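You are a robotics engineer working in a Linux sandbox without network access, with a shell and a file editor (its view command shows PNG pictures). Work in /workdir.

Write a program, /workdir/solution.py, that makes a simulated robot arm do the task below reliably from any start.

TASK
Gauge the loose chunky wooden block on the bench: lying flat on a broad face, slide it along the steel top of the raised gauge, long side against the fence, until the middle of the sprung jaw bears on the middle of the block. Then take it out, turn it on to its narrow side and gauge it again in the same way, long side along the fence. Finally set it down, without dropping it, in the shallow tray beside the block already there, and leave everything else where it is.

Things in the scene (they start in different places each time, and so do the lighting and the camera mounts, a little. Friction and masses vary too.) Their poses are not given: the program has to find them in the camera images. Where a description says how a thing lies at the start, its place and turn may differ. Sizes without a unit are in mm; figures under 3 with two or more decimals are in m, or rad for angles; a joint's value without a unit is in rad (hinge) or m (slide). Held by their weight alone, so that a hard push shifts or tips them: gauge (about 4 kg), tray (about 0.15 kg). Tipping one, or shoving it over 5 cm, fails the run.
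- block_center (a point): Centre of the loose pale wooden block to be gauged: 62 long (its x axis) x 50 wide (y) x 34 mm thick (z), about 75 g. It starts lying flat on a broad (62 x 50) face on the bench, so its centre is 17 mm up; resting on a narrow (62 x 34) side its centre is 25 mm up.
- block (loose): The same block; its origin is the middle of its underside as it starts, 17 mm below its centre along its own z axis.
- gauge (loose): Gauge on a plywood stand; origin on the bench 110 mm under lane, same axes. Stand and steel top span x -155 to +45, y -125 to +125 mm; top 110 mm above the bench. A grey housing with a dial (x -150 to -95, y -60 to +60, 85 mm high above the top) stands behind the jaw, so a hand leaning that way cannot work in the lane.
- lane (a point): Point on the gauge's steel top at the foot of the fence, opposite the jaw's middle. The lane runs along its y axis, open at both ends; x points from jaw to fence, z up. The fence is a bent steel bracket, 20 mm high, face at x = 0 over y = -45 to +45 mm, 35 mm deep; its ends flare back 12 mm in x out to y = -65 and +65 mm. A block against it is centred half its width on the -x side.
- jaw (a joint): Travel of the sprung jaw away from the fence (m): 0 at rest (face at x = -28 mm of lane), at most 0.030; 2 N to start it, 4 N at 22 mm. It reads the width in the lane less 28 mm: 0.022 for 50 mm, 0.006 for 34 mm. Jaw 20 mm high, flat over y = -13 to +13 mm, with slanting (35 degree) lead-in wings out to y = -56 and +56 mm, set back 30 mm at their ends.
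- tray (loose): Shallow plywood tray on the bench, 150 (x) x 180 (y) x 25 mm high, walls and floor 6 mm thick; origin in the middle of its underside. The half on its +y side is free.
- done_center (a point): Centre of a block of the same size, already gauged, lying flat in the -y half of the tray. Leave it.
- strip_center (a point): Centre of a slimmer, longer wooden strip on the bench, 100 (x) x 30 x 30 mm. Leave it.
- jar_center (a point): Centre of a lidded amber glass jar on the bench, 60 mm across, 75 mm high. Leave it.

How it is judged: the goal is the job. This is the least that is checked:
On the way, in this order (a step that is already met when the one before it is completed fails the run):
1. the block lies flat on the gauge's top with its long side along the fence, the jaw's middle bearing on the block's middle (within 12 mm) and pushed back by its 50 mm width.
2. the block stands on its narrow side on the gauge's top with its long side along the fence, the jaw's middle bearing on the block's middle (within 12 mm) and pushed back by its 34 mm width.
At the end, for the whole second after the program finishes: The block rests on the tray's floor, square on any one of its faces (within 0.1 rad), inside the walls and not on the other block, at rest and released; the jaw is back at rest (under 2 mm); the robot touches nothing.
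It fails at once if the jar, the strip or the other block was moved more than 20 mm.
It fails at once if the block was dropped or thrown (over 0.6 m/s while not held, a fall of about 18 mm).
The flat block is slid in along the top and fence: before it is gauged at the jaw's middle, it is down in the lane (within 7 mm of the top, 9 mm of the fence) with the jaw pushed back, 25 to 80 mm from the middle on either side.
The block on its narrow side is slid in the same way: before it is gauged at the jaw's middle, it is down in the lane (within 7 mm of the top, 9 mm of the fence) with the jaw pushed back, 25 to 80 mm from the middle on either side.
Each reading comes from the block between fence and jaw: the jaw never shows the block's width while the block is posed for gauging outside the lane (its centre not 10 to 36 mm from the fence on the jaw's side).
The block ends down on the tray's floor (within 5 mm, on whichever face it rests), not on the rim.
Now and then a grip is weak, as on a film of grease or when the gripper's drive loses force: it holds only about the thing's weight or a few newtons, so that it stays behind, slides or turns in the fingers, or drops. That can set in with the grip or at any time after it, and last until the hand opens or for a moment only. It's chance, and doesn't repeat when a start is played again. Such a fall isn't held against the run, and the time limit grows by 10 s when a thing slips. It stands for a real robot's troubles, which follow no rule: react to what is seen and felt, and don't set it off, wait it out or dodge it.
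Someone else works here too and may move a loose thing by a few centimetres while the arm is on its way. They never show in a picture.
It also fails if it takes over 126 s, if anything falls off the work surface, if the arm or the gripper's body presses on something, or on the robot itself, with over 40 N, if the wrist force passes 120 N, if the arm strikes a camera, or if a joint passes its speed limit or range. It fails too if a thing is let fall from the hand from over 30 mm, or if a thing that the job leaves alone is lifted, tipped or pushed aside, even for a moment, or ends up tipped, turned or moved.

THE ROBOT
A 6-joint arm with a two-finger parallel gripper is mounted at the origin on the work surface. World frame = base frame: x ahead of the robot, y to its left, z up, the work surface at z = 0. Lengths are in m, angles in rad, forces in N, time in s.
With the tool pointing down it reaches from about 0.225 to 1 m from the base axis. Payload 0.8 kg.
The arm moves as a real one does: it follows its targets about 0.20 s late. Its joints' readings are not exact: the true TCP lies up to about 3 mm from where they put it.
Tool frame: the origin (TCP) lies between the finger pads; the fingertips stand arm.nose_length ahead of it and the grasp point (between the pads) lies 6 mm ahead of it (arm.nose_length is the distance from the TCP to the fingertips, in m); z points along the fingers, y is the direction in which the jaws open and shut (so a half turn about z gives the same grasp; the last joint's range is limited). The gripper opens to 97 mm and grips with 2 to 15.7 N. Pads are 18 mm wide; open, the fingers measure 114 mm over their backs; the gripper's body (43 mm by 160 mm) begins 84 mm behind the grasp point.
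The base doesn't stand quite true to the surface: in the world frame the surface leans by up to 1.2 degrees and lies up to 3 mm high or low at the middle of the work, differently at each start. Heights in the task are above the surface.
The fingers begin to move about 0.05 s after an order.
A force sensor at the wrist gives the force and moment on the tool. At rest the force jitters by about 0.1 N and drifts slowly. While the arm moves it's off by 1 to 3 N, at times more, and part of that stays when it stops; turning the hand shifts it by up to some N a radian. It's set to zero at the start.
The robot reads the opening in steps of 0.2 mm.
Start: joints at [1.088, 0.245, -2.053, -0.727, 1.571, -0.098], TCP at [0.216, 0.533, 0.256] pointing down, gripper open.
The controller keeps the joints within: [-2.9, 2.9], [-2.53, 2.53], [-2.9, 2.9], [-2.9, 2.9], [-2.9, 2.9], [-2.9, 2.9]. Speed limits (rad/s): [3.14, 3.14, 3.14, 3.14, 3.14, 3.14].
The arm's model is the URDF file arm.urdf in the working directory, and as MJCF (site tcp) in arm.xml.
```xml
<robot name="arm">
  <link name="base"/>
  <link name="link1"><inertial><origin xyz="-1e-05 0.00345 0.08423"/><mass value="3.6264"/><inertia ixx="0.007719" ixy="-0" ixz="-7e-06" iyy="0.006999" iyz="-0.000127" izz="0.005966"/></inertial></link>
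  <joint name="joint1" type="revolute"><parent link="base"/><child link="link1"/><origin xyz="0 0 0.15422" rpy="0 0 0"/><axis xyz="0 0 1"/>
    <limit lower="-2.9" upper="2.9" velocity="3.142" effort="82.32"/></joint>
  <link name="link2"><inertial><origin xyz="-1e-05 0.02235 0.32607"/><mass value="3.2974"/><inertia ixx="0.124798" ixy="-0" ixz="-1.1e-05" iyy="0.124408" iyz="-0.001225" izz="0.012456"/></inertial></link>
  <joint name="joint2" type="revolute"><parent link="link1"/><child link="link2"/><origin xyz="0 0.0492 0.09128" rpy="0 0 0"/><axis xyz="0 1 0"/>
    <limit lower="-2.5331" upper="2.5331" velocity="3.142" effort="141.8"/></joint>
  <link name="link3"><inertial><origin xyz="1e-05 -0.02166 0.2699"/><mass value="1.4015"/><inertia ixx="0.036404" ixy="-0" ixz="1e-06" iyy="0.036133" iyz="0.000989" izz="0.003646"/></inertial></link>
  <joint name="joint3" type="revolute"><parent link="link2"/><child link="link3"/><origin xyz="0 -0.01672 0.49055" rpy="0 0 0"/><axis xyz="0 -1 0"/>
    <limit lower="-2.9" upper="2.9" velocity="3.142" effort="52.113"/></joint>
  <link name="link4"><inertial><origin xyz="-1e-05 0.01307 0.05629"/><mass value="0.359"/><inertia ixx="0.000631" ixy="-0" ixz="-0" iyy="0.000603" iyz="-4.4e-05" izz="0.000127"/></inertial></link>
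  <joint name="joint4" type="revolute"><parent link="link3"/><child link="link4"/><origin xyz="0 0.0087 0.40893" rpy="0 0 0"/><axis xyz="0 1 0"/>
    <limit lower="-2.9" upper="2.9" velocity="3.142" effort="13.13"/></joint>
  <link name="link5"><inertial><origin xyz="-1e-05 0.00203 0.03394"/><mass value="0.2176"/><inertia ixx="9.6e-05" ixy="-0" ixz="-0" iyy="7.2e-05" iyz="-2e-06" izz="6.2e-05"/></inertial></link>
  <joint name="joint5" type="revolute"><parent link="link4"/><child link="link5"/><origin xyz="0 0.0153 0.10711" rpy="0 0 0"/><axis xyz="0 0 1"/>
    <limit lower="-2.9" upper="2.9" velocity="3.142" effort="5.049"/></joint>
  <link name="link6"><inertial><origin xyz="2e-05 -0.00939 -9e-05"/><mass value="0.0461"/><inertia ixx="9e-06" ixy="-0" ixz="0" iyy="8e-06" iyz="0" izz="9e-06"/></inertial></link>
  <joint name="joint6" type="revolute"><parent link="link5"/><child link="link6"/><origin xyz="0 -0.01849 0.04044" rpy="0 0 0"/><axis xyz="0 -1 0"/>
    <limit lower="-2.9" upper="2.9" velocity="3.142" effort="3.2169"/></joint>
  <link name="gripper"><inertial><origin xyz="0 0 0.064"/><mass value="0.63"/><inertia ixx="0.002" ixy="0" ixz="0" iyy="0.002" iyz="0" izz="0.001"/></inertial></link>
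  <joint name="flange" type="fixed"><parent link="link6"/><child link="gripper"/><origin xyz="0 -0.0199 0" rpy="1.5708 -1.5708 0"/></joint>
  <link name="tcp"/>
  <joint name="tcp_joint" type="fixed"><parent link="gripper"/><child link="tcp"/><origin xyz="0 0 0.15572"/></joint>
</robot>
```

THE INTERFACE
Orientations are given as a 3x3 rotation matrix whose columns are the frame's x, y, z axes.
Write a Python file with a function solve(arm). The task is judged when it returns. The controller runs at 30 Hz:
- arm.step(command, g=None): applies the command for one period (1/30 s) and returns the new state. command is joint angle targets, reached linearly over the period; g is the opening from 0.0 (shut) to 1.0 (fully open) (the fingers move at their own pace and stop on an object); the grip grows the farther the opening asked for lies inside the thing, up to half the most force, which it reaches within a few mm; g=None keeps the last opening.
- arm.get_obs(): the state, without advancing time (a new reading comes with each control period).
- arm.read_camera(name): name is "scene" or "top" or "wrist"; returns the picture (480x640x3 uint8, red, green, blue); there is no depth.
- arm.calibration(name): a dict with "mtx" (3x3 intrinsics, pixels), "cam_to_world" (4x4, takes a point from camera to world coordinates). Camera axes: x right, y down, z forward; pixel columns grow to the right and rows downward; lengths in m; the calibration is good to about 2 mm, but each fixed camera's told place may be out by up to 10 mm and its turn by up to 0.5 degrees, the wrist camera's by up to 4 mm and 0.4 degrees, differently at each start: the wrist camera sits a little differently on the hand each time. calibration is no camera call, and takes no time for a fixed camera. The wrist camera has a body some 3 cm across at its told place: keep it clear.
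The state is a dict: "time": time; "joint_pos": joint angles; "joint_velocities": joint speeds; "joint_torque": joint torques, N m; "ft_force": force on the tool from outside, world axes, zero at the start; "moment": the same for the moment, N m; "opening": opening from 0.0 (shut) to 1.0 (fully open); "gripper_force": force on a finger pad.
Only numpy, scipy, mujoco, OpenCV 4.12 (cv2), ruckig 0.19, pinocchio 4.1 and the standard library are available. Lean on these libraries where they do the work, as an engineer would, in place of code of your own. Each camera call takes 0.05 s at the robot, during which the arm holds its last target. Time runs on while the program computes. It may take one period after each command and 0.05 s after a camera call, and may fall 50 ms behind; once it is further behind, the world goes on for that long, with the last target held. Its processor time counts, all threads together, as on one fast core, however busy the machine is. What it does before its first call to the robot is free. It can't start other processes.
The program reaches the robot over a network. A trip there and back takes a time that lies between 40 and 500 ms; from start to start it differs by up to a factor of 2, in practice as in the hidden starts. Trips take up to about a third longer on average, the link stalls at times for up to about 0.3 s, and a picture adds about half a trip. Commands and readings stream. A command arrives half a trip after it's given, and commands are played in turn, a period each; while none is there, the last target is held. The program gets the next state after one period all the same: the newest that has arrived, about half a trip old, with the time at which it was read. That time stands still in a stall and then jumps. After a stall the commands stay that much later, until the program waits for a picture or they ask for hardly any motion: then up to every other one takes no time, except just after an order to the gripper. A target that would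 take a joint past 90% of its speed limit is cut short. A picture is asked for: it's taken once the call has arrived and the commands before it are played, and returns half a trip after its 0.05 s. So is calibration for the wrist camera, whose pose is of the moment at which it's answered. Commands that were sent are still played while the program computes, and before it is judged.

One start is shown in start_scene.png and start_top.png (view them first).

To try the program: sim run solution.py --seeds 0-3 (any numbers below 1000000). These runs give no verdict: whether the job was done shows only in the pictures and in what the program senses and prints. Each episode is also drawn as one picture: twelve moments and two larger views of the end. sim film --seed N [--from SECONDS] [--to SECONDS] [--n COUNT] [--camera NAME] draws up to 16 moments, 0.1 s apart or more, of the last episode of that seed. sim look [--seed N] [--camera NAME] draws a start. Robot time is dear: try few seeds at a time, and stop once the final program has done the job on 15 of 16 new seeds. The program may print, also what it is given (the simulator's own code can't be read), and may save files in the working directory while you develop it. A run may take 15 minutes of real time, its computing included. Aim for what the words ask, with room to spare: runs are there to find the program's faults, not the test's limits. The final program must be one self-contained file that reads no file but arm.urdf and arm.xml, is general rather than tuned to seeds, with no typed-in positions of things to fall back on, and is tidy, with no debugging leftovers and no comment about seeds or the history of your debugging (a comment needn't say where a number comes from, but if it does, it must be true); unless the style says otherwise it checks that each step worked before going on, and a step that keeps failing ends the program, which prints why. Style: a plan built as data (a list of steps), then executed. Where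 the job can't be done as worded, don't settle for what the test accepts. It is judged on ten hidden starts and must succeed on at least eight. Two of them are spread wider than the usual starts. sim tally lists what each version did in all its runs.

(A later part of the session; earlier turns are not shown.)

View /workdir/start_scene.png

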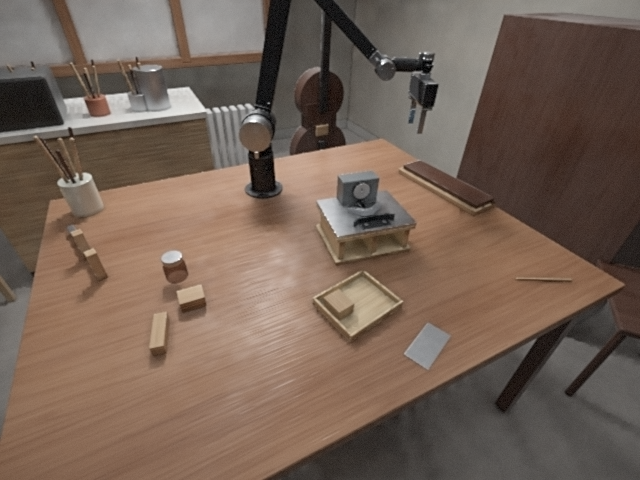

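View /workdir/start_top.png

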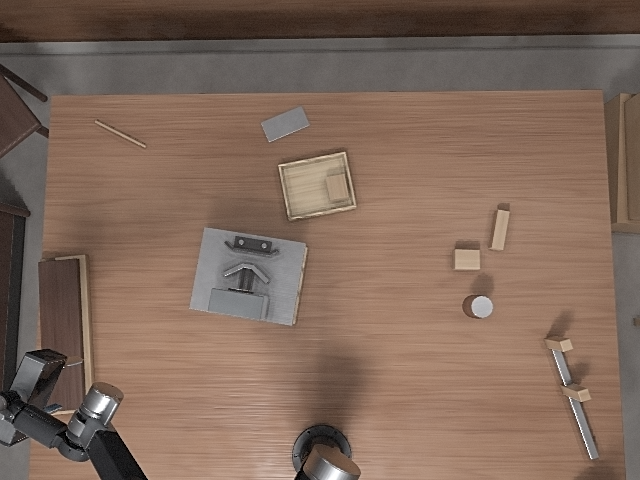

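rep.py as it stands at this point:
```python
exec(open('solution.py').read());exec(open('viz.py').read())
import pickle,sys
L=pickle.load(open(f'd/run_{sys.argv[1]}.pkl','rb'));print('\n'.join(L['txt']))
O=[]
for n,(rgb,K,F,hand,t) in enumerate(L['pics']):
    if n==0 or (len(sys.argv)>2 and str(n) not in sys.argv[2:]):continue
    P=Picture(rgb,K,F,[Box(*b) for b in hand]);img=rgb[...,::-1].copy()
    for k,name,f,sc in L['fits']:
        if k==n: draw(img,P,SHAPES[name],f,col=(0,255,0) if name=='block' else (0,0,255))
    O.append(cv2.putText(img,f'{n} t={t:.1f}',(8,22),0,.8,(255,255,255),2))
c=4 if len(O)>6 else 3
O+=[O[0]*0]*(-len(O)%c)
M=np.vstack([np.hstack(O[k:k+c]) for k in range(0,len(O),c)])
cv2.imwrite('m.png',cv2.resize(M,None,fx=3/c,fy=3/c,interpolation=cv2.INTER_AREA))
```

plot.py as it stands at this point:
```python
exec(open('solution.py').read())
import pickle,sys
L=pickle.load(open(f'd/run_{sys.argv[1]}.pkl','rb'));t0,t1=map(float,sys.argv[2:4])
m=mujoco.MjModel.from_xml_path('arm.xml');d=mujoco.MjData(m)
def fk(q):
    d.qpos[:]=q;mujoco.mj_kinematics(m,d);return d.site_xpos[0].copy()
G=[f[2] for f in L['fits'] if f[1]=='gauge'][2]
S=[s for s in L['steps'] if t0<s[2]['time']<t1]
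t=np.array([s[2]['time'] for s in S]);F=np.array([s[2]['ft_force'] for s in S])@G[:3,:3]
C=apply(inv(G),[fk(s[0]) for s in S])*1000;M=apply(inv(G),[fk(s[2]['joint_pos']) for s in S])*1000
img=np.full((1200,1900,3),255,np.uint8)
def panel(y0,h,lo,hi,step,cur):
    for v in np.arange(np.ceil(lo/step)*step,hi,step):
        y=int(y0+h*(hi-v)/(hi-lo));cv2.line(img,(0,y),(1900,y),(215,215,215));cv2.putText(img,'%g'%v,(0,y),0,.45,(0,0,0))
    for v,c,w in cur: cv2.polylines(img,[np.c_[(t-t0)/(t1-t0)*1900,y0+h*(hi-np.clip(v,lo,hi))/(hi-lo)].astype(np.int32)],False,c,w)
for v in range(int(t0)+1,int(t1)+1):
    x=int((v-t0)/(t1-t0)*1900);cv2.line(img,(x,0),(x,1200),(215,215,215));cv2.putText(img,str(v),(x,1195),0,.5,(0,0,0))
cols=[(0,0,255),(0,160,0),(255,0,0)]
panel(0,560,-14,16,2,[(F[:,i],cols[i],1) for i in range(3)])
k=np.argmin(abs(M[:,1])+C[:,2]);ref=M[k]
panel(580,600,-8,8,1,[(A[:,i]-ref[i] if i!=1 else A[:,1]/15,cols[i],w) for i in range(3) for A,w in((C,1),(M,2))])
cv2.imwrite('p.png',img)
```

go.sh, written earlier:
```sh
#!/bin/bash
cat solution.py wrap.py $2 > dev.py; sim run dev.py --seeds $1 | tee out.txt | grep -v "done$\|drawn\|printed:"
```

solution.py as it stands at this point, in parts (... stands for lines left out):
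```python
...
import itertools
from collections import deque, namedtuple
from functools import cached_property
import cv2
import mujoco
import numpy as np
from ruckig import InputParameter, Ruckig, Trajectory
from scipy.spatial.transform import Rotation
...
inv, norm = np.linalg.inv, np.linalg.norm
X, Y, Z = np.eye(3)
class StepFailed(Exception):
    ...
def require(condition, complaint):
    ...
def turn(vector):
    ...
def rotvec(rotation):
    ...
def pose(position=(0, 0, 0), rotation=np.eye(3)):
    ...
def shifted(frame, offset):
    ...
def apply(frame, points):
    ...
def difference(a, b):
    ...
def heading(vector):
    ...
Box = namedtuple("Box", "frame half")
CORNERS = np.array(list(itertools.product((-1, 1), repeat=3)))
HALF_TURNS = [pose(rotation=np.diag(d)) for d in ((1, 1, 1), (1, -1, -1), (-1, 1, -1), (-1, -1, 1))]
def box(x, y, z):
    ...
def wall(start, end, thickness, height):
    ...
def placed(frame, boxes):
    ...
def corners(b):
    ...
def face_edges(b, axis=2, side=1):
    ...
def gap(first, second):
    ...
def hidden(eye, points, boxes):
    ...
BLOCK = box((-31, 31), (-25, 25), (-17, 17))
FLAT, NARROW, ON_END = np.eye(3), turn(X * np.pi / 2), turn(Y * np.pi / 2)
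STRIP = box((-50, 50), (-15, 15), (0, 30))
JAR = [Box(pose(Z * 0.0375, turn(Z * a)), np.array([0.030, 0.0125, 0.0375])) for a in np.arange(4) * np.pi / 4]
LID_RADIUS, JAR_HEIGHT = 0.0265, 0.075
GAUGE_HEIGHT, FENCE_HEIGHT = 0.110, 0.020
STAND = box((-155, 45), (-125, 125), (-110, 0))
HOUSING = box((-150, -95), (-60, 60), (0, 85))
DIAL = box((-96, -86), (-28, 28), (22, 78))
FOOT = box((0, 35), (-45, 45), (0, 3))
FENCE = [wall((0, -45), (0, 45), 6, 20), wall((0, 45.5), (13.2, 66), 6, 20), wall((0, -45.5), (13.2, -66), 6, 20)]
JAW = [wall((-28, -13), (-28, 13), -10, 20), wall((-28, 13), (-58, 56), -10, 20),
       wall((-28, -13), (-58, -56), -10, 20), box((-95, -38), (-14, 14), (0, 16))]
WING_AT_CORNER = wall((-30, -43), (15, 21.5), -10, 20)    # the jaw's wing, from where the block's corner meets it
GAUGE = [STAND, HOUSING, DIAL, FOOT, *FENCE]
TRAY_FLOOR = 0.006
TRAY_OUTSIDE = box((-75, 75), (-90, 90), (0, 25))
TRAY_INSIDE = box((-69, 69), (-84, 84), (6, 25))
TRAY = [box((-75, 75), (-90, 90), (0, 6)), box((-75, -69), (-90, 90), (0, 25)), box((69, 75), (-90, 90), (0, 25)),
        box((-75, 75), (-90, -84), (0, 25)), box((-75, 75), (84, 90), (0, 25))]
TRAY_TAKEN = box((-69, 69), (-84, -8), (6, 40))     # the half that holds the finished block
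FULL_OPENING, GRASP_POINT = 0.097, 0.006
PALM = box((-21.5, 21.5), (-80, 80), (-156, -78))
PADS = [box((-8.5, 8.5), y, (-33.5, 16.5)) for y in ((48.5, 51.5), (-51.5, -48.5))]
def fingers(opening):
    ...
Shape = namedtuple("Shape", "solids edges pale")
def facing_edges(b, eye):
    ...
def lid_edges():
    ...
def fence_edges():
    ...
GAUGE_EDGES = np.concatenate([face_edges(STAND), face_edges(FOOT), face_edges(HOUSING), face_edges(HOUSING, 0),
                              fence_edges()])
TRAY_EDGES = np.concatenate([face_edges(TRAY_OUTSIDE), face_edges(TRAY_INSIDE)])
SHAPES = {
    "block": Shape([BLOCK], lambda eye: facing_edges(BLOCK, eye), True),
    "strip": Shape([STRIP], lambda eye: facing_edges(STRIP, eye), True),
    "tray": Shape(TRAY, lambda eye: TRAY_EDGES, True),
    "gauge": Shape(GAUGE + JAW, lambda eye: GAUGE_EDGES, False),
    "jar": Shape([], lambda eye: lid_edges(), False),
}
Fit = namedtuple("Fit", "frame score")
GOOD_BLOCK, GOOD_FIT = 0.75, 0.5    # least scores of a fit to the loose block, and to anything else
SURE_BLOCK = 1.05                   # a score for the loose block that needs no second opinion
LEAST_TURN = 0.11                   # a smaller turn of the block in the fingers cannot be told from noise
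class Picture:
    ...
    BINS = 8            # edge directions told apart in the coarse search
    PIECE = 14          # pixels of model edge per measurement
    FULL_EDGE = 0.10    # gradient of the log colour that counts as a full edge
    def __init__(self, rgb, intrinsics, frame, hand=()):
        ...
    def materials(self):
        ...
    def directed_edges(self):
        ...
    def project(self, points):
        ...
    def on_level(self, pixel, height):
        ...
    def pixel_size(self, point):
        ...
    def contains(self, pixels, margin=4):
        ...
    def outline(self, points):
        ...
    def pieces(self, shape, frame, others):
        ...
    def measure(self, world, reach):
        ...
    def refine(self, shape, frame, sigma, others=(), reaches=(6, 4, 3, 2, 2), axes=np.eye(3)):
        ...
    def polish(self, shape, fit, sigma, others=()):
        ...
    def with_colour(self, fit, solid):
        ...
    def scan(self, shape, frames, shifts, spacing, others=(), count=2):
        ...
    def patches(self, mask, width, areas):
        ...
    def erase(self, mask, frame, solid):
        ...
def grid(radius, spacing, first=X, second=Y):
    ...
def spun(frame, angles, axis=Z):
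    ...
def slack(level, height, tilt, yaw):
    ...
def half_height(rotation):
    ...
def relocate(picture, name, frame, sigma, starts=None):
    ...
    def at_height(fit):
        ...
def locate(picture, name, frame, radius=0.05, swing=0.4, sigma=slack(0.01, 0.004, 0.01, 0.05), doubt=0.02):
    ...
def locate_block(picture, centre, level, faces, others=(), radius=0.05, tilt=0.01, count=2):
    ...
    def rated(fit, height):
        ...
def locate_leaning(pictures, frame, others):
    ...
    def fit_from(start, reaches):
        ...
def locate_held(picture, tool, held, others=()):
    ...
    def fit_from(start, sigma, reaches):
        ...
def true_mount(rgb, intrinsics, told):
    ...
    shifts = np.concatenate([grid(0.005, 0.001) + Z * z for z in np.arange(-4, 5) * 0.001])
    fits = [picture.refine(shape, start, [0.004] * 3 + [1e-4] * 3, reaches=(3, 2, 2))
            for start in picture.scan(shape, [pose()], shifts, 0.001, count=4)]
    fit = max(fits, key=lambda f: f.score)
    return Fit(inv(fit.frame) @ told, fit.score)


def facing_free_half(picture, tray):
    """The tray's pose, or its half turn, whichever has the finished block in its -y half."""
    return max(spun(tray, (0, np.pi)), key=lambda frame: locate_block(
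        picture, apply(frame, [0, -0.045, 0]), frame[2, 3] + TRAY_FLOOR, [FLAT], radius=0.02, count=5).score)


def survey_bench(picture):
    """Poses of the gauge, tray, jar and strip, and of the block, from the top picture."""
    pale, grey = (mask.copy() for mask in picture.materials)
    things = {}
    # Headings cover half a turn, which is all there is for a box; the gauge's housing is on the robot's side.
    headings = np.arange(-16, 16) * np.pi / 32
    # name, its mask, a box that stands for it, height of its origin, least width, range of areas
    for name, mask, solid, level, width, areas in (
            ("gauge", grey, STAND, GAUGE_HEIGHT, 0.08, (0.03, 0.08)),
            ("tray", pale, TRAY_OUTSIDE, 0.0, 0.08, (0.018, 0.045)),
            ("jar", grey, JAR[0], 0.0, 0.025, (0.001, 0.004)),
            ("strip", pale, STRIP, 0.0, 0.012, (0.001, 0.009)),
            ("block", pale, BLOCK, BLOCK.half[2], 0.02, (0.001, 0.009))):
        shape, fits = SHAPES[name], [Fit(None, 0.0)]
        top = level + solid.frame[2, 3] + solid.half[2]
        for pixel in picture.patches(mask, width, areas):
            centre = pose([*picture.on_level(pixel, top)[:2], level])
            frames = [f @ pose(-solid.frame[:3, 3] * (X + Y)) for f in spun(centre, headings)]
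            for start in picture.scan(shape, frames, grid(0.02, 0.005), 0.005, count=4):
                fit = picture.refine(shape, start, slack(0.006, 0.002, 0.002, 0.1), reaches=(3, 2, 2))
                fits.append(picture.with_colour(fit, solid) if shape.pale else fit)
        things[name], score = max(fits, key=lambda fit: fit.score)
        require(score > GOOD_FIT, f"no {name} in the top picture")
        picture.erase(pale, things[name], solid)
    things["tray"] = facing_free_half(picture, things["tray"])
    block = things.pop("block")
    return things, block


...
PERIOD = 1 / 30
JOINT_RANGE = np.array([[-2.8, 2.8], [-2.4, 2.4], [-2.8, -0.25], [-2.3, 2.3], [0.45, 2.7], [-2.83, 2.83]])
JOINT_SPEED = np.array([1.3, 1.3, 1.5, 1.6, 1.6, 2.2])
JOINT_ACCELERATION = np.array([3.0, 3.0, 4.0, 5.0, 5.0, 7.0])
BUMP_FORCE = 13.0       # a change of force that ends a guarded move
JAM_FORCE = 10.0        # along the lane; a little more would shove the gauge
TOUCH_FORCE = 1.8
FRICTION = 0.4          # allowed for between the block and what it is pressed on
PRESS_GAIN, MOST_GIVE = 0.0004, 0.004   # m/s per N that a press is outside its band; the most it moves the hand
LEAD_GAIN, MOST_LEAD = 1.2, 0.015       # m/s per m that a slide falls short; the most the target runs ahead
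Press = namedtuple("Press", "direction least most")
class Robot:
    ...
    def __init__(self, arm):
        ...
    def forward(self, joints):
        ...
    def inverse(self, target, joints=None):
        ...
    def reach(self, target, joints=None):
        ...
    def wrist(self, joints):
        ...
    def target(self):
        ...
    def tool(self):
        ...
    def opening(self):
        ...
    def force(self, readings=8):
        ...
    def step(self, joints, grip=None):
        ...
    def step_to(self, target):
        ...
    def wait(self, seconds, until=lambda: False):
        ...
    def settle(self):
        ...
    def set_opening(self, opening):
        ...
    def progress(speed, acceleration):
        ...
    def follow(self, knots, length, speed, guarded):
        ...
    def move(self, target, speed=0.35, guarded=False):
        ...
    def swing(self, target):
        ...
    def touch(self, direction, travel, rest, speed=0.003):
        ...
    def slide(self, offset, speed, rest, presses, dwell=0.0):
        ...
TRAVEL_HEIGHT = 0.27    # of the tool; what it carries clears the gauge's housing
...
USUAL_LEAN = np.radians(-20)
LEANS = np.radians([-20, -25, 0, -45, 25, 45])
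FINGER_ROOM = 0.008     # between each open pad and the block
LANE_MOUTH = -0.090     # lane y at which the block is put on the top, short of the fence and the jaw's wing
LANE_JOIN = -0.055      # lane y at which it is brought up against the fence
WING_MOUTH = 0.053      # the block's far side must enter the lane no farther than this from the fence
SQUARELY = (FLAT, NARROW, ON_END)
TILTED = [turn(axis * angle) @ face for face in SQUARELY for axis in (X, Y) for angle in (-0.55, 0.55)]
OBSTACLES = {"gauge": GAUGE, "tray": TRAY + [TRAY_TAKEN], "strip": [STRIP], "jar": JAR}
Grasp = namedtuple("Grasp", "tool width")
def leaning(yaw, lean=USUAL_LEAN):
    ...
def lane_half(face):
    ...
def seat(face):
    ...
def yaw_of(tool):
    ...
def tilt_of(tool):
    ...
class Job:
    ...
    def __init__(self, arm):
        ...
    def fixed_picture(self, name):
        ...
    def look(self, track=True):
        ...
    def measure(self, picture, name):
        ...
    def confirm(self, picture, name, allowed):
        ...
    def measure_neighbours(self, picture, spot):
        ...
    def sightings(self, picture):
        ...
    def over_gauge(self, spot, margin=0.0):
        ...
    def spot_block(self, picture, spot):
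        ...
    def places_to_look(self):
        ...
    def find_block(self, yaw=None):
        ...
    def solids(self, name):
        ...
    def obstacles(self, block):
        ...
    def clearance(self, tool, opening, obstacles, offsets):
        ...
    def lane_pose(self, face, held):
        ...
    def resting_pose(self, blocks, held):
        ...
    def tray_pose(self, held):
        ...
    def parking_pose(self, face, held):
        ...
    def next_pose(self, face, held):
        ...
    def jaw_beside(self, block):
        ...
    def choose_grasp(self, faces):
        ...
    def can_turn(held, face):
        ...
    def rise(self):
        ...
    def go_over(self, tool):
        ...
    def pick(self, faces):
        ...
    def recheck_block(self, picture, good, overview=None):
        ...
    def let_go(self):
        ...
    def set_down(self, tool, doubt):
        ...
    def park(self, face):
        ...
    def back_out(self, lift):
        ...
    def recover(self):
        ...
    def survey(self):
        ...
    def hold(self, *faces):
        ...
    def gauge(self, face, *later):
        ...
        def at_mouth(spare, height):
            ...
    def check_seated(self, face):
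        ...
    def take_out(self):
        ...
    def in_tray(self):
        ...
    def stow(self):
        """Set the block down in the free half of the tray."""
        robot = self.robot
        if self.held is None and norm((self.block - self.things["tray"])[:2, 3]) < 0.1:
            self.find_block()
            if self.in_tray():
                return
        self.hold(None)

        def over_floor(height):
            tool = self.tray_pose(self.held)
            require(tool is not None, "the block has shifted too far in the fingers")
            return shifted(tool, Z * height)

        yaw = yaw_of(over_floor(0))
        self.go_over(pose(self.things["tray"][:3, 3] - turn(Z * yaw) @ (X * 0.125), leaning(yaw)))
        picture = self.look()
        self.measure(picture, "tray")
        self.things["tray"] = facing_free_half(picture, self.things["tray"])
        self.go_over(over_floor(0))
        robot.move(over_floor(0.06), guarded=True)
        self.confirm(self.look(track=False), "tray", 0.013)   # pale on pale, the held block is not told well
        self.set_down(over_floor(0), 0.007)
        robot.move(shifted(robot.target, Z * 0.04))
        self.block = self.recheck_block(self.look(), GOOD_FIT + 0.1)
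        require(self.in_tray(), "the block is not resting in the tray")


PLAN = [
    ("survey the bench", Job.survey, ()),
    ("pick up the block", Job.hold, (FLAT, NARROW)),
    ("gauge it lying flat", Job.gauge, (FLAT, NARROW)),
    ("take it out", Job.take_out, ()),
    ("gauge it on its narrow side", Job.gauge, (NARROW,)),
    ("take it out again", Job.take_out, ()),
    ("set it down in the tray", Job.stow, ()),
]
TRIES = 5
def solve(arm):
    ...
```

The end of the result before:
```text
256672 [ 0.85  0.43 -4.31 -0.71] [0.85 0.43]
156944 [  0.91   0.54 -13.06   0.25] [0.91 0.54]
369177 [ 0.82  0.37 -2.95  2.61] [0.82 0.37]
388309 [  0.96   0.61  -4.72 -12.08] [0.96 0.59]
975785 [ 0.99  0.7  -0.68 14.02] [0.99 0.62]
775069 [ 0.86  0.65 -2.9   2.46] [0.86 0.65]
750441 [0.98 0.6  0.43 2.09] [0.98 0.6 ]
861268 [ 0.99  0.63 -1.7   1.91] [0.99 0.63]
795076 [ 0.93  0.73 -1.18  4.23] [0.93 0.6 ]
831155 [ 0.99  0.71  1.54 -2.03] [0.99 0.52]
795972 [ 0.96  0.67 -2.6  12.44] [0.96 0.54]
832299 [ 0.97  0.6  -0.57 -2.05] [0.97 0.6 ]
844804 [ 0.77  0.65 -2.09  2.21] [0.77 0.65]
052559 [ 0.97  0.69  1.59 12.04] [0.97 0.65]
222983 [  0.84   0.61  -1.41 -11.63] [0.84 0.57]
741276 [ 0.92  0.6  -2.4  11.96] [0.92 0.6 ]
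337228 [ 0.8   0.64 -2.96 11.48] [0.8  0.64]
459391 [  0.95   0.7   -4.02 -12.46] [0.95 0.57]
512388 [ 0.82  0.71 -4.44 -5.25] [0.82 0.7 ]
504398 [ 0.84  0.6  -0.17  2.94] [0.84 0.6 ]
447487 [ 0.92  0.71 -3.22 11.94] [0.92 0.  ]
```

```bash
cd /workdir && cat > e.py <<'EOF'
exec(open('ed.py').read())
cut("def facing_free_half(","def survey_bench",'''def facing_free_half(picture, tray, doubt=0.0):
    """The tray's pose with the finished block in its -y half. A half turn must score better by doubt."""
    def score(frame):
        return locate_block(picture, apply(frame, [0, -0.045, 0]), frame[2, 3] + TRAY_FLOOR, [FLAT],
                            placed(frame, TRAY[1:]), radius=0.02, count=5).score

    turned = tray @ pose(rotation=turn(Z * np.pi))
    return turned if score(turned) > score(tray) + doubt else tray


''')
rep('facing_free_half(picture, self.things["tray"])','facing_free_half(picture, self.things["tray"], 0.05)')
save()
EOF
python e.py; cat t2.py; python t2.py 0 | tail -50
```

```text
exec(open('solution.py').read());exec(open('viz.py').read())
import pickle,glob,time,sys
O=[]
def require(c,m):
    fr=sys._getframe(1).f_locals;fs=fr['fits'];b=fr['things'][fr['name']]
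    print(fr['name'][0],'%.2f/%.2f'%(fr['score'],max([0]+[f.score for f in fs[1:] if norm(f.frame[:3,3]-b[:3,3])>.02])),end=' ')
lb=locate_block
def locate_block(*a,**k):
    r=lb(*a,**k);print('[%.2f]'%r.score,end=' ');return r
for f in sorted(glob.glob('d/start_*'))[int(sys.argv[1]):][:16]:
    I,c=pickle.load(open(f,'rb'))['top'];t=time.process_time()
    P=Picture(I,c['mtx'],c['cam_to_world']);T,B=survey_bench(P);print(round(time.process_time()-t,2),show(T['gauge'])[[0,1,5]],show(T['tray'])[[0,1,5]],show(B)[[0,1,5]])
    img=I[...,::-1].copy()
    for n,F in [*T.items(),('block',B)]: draw(img,P,SHAPES[n],F,col=(0,255,0) if n=='block' else (0,0,255))
    O.append(img[80:400,100:580])
O+=[O[0]*0]*16
cv2.imwrite('m.png',np.vstack([np.hstack(O[k:k+4]) for k in (0,4,8,12)]))
Traceback (most recent call last):
  File "/workdir/t2.py", line 12, in <module>
    P=Picture(I,c['mtx'],c['cam_to_world']);T,B=survey_bench(P);print(round(time.process_time()-t,2),show(T['gauge'])[[0,1,5]],show(T['tray'])[[0,1,5]],show(B)[[0,1,5]])
                                                ~~~~~~~~~~~~^^^
  File "<string>", line 513, in survey_bench
  File "<string>", line 229, in materials
  File "/workdir/t2.py", line 5, in require
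    fr=sys._getframe(1).f_locals;fs=fr['fits'];b=fr['things'][fr['name']]
                                    ~~^^^^^^^^
KeyError: "local variable ''fits'' is not defined"
```

```bash
cd /workdir && sed -i 's/^def require(c,m):/def require(c,m):\n    if "bench" in m: return/' t2.py; ls d/start_* | wc -l; python t2.py 0; python t2.py 16; python t2.py 32
```

```text
16
g 0.76/0.00 t 0.86/0.00 j 0.99/0.00 s 1.20/0.72 b 0.92/0.66 [0.73] [0.82] 0.75 [681.2 184.4  12.5] [ 653.9 -133.6   -2.4] [ 595.6 -324.1   28.8]
g 0.75/0.40 t 0.94/0.00 j 0.99/0.00 s 1.32/0.82 b 1.11/0.00 [0.00] [0.82] 0.62 [609.9 195.5 -14.4] [715.5 -67.4   6. ] [ 546.3 -356.1  -41.6]
g 0.75/0.51 t 1.02/0.00 j 0.98/0.00 s 1.21/0.63 b 0.94/0.69 [0.00] [0.93] 0.84 [491.  311.2   2.1] [615.1   2.7 -10.1] [ 387.9 -440.5   32.5]
g 0.72/0.39 t 0.97/0.00 j 0.97/0.00 s 1.21/0.66 b 1.04/0.64 [0.00] [0.85] 0.92 [566.5 338.6 -11.8] [697.3  -9.4 -12.5] [ 537.9 -307.8  -59.8]
g 0.78/0.42 t 1.04/0.00 j 0.99/0.00 s 1.22/0.71 b 0.99/0.57 [0.00] [0.85] 0.85 [680.8 225.8  -6.7] [706.2 -64.  -13.7] [ 566.2 -335.9   51.5]
g 0.80/0.58 t 1.05/0.00 j 0.99/0.00 s 1.15/0.75 b 1.10/0.47 [0.00] [0.89] 0.71 [675.8 180.5 -12.4] [ 668.9 -118.3   -9.9] [ 522.6 -382.5   -7.2]
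g 0.78/0.46 t 1.07/0.00 j 0.98/0.00 s 1.04/0.68 b 1.27/0.60 [0.00] [0.89] 0.69 [518.2 322.5  -7.6] [ 639.2 -147.     9. ] [ 410.1 -402.4   17.5]
g 0.85/0.00 t 1.01/0.00 j 0.97/0.00 s 1.17/0.72 b 1.26/0.52 [0.77] [0.98] 0.56 [576.5 251.9  -3.5] [591.4 -99.5  -3.9] [ 355.9 -346.1   55.8]
g 0.69/0.36 t 1.05/0.00 j 0.98/0.00 s 1.19/0.65 b 1.20/0.46 [0.66] [0.93] 0.74 [637.9 232.9   7.6] [604.3 -79.4  -3.8] [ 309.6 -389.5  -51.5]
g 0.75/0.44 t 0.90/0.00 j 0.99/0.00 s 1.06/0.62 b 1.10/0.57 [0.00] [0.96] 0.98 [518.5 156.2   7.8] [692.6  50.   11.7] [ 491.8 -427.7  -49. ]
g 0.77/0.35 t 1.03/0.00 j 0.99/0.00 s 1.24/0.70 b 1.31/0.56 [0.00] [0.91] 0.75 [562.1 152.9 -10.5] [695.9 -92.6   9.6] [ 515.2 -162.8   16.5]
g 0.81/0.60 t 1.04/0.00 j 0.96/0.00 s 1.06/0.68 b 1.09/0.40 [0.00] [0.91] 0.7 [468.8 372.3 -13.3] [701.1 -61.6 -10.5] [ 542.3 -411.4   67. ]
g 0.78/0.37 t 1.01/0.00 j 0.96/0.00 s 1.20/0.70 b 1.04/0.56 [0.67] [0.89] 0.77 [484.3 350.6  -9.2] [653.3 -93.8 -11.3] [ 442.6 -271.1   61.9]
g 0.62/0.50 t 1.11/0.00 j 0.99/0.46 s 1.00/0.66 b 1.27/0.68 [0.00] [0.86] 0.91 [632.1 175.6  -6.8] [ 628.8 -118.8  -14.6] [ 605.2 -357.3  -10.4]
g 0.71/0.34 t 0.89/0.00 j 0.98/0.45 s 1.22/0.69 b 1.02/0.57 [0.00] [0.82] 0.78 [550.5 292.1  10.4] [603.3  43.9   6.7] [ 526.5 -259.4   -0.4]
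g 0.81/0.46 t 1.06/0.00 j 0.99/0.00 s 1.30/0.68 b 1.26/0.57 [0.62] [0.76] 0.91 [538.5 243.9 -13. ] [650.1 -65.7  -4.3] [ 520.8 -204.5  -15.9]
Traceback (most recent call last):
  File "/workdir/t2.py", line 17, in <module>
    O+=[O[0]*0]*16
        ~^^^
IndexError: list index out of range
Traceback (most recent call last):
  File "/workdir/t2.py", line 17, in <module>
    O+=[O[0]*0]*16
        ~^^^
IndexError: list index out of range
```

```bash
cd /workdir && cat > inj2.py <<'EOF'

_st2=Robot.step;DONE=[]
def st2(self,q,g=None):
    _st2(self,q,g);j=J[0]
    if not DONE and j.in_lane and tilt_of(self.target)>1 and apply(inv(j.things['gauge']),self.target[:3,3])[1]>-.03:
        DONE.append(1);raise StepFailed('INJECTED')
Robot.step=st2
EOF
./go.sh 20 inj2.py; python rep.py $(grep -o "log [0-9]*" out.txt | cut -c5-) | tail -38
```

```text
seed 20: ran (97.22 s, 2.54 s of it while the program computed)
  peaks (forces smoothed over 0.04 s; joint_speed as a share of its limit): {'wrist_N': 15.83, 'joint_speed': 0.65}; upsets: ['block was moved 26 mm at 3.7 s']
    log 743393
    gauged across 50 mm, seen [ 0.7 -0.1  0.3] mm and 0.006 rad from its seat
     50.6 s  gauge it on its narrow side: INJECTED
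    gauged across 34 mm, seen [ 3.3 -0.8 -0.7] mm and 0.008 rad from its seat
    the block has moved 2 mm and turned 0.18 rad in the fingers
1 run
34.6 pic 7 gauge [602.4 301.9 107.3  -1.1  -1.9   0.2] 0.77
37.7 pic 8 held [   2.4    0.2   13.  -160.    -0.   -89.9] 0.78
43.8 touch [ 0. -0. -1.] True 12.2 mm
45.4 slide give [0.] press [13.1]
49.3 touch [1. 0. 0.] True 6.5 mm
>>  50.6 s  gauge it on its narrow side: INJECTED
53.1 slide give [-1.7] press [10.9]
56.9 grasp (array([577.2, 215.4, 139.2, 178.6, -21.3,   0.6]), np.float64(0.062), np.float64(21.0)) cpu 0.02
58.2 pic 9 gauge [602.6 302.1 106.3  -0.2  -0.7   0.3] 0.80
58.2 pic 9 block [579.5 215.2 128.6   0.    0.    0. ] 0.00
58.2 pic 9 block [583.3 215.1 131.4  90.1   0.   89.6] 1.27
58.2 pic 9 block [584.2 213.4 141.7  90.   -0.   90.9] 1.09
58.2 grasp (array([581.3, 215.1, 142. , 180. , -19.9,  -0.4]), np.float64(0.062), np.float64(20.0)) cpu 0.02
60.5 pic 10 recheck [584.6 214.7 130.3  90.1   0.   89.6] 0.90
64.5 pic 11 held [ -1.6   0.3   9.6 -70.    0.  -90. ] 0.63
64.5 pic 11 gauge [602.6 302.  107.3  -0.2  -0.7   0.2] 0.77
65.9 pic 12 held [ -1.5   0.3   9.5 -70.    0.  -90. ] 0.64
65.9 pic 12 gauge [602.  301.7 106.3  -0.2  -0.7   0.3] 0.80
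69.3 touch [ 0. -0. -1.] True 3.6 mm
70.9 slide give [0.] press [6.5]
74.2 touch [1. 0. 0.] True 6.1 mm
78.9 slide give [-1.4  0.1] press [6.4 3.8]
79.8 pic 13 held [ -1.5   0.4   8.9 -70.    0.  -90.1] 0.76
79.8 pic 13 seat gauge [601.1 301.7 106.9  -0.3  -0.7   0.4] 0.85
>> gauged across 34 mm, seen [ 3.3 -0.8 -0.7] mm and 0.008 rad from its seat
>>  79.8 s  gauge it on its narrow side: done
82.5 slide give [-0.7] press [0.]
>>  83.0 s  take it out again: done
85.6 pic 14 held [ -0.1   0.4   9.8 -80.1   0.  -90.1] 0.91
>> the block has moved 2 mm and turned 0.18 rad in the fingers
85.6 pic 14 tray [618.3 -57.2   3.2  -0.4  -0.5  13.5] 0.87
85.6 pic 14 block [590.6  -6.9  22.8  -0.    0.   13.8] 0.65
85.6 pic 14 block [ 637.1 -103.8   24.     0.     0.     9.4] 0.86
88.4 pic 15 tray [616.3 -57.7   0.2  -0.4  -0.5  13.6] 0.83
92.9 touch [-0. -0. -1.] True 9.0 mm
95.7 pic 16 block [606.2  -6.5  29.4  89.6  -0.6  14. ] 0.91
95.7 pic 16 recheck [606.2  -6.5  29.4  89.6  -0.6  14. ] 0.91
>>  95.7 s  set it down in the tray: done
```

```bash
cd /workdir && python rep.py 743393 | head -28; python plot.py 743393 66 85; python - <<'EOF'
import pickle,cv2,numpy as np
L=pickle.load(open('/workdir/d/run_743393.pkl','rb'))
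I=[cv2.resize(L['pics'][k][0][200:440,150:470,::-1],None,fx=2,fy=2) for k in (10,11,12,13,14,15)]
cv2.imwrite('/workdir/m.png',np.vstack([np.hstack(I[:3]),np.hstack(I[3:])]))
EOF
```

View /workdir/m.png

View /workdir/p.png

```text
0.0 mount [ 0.7 -0.4  1.4] 0.73
0.0 pic 1 block [575.9  -6.5  23.4  -0.   -0.   14.8] 0.00
0.0 pic 1 block [ 635.2 -115.2   23.3   -0.     0.    26.4] 0.68
0.0 pic 1 survey gauge [596.9 292.9 110.4  -0.   -0.    0.8] 1.00
0.0 pic 1 survey tray [613.3 -65.6   0.5  -0.   -0.   14.2] 1.00
0.0 pic 1 survey jar [ 608.9 -300.4    0.1    0.    -0.   -78.8] 1.00
0.0 pic 1 survey strip [ 421.1 -352.     0.1    0.    -0.   -82.9] 1.00
0.0 pic 1 survey block [ 508.8 -461.2   17.2   -0.    -0.    16.9] 1.00
>>   0.0 s  survey the bench: done
0.0 grasp (array([ 506.6, -454. ,   27.8, -180. ,  -20. ,  -73.1]), np.float64(0.062), np.float64(20.0)) cpu 0.01
4.7 pic 2 strip [ 425.1 -341.5    1.4   -0.     0.   -83.6] 1.00
4.7 pic 2 block [ 489.8 -434.4   21.9   -0.    -0.    15.8] 1.25
4.7 grasp (array([ 487.7, -427.1,   32.6, -180. ,  -20. ,  -74.2]), np.float64(0.062), np.float64(20.0)) cpu 0.02
7.3 pic 3 recheck [ 488.5 -433.8   20.7   -0.1    0.1   16.3] 0.98
>>  10.2 s  pick up the block: done
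14.0 pic 4 held [   3.2    0.4   13.2 -160.    -0.   -89.9] 0.89
14.0 pic 4 gauge [600.9 303.1 109.3  -1.1  -2.    0.3] 0.83
16.0 pic 5 held [   3.2    0.4   13.5 -160.    -0.   -89.9] 0.85
16.0 pic 5 gauge [602.2 301.2 105.9  -1.1  -2.    0.2] 0.75
20.6 touch [ 0. -0. -1.] True 7.3 mm
22.2 slide give [0.] press [3.2]
25.1 touch [1. 0. 0.] True 4.2 mm
29.5 slide give [-0.6  0. ] press [6.7 8.4]
30.5 pic 6 held [   3.5    0.4   12.2 -160.    -0.   -89.9] 0.88
30.5 pic 6 seat gauge [601.2 301.8 106.3  -0.9  -1.5   0.2] 0.81
>> gauged across 50 mm, seen [ 0.7 -0.1  0.3] mm and 0.006 rad from its seat
>>  30.5 s  gauge it lying flat: done
33.1 slide give [-1.] press [-0.5]
```

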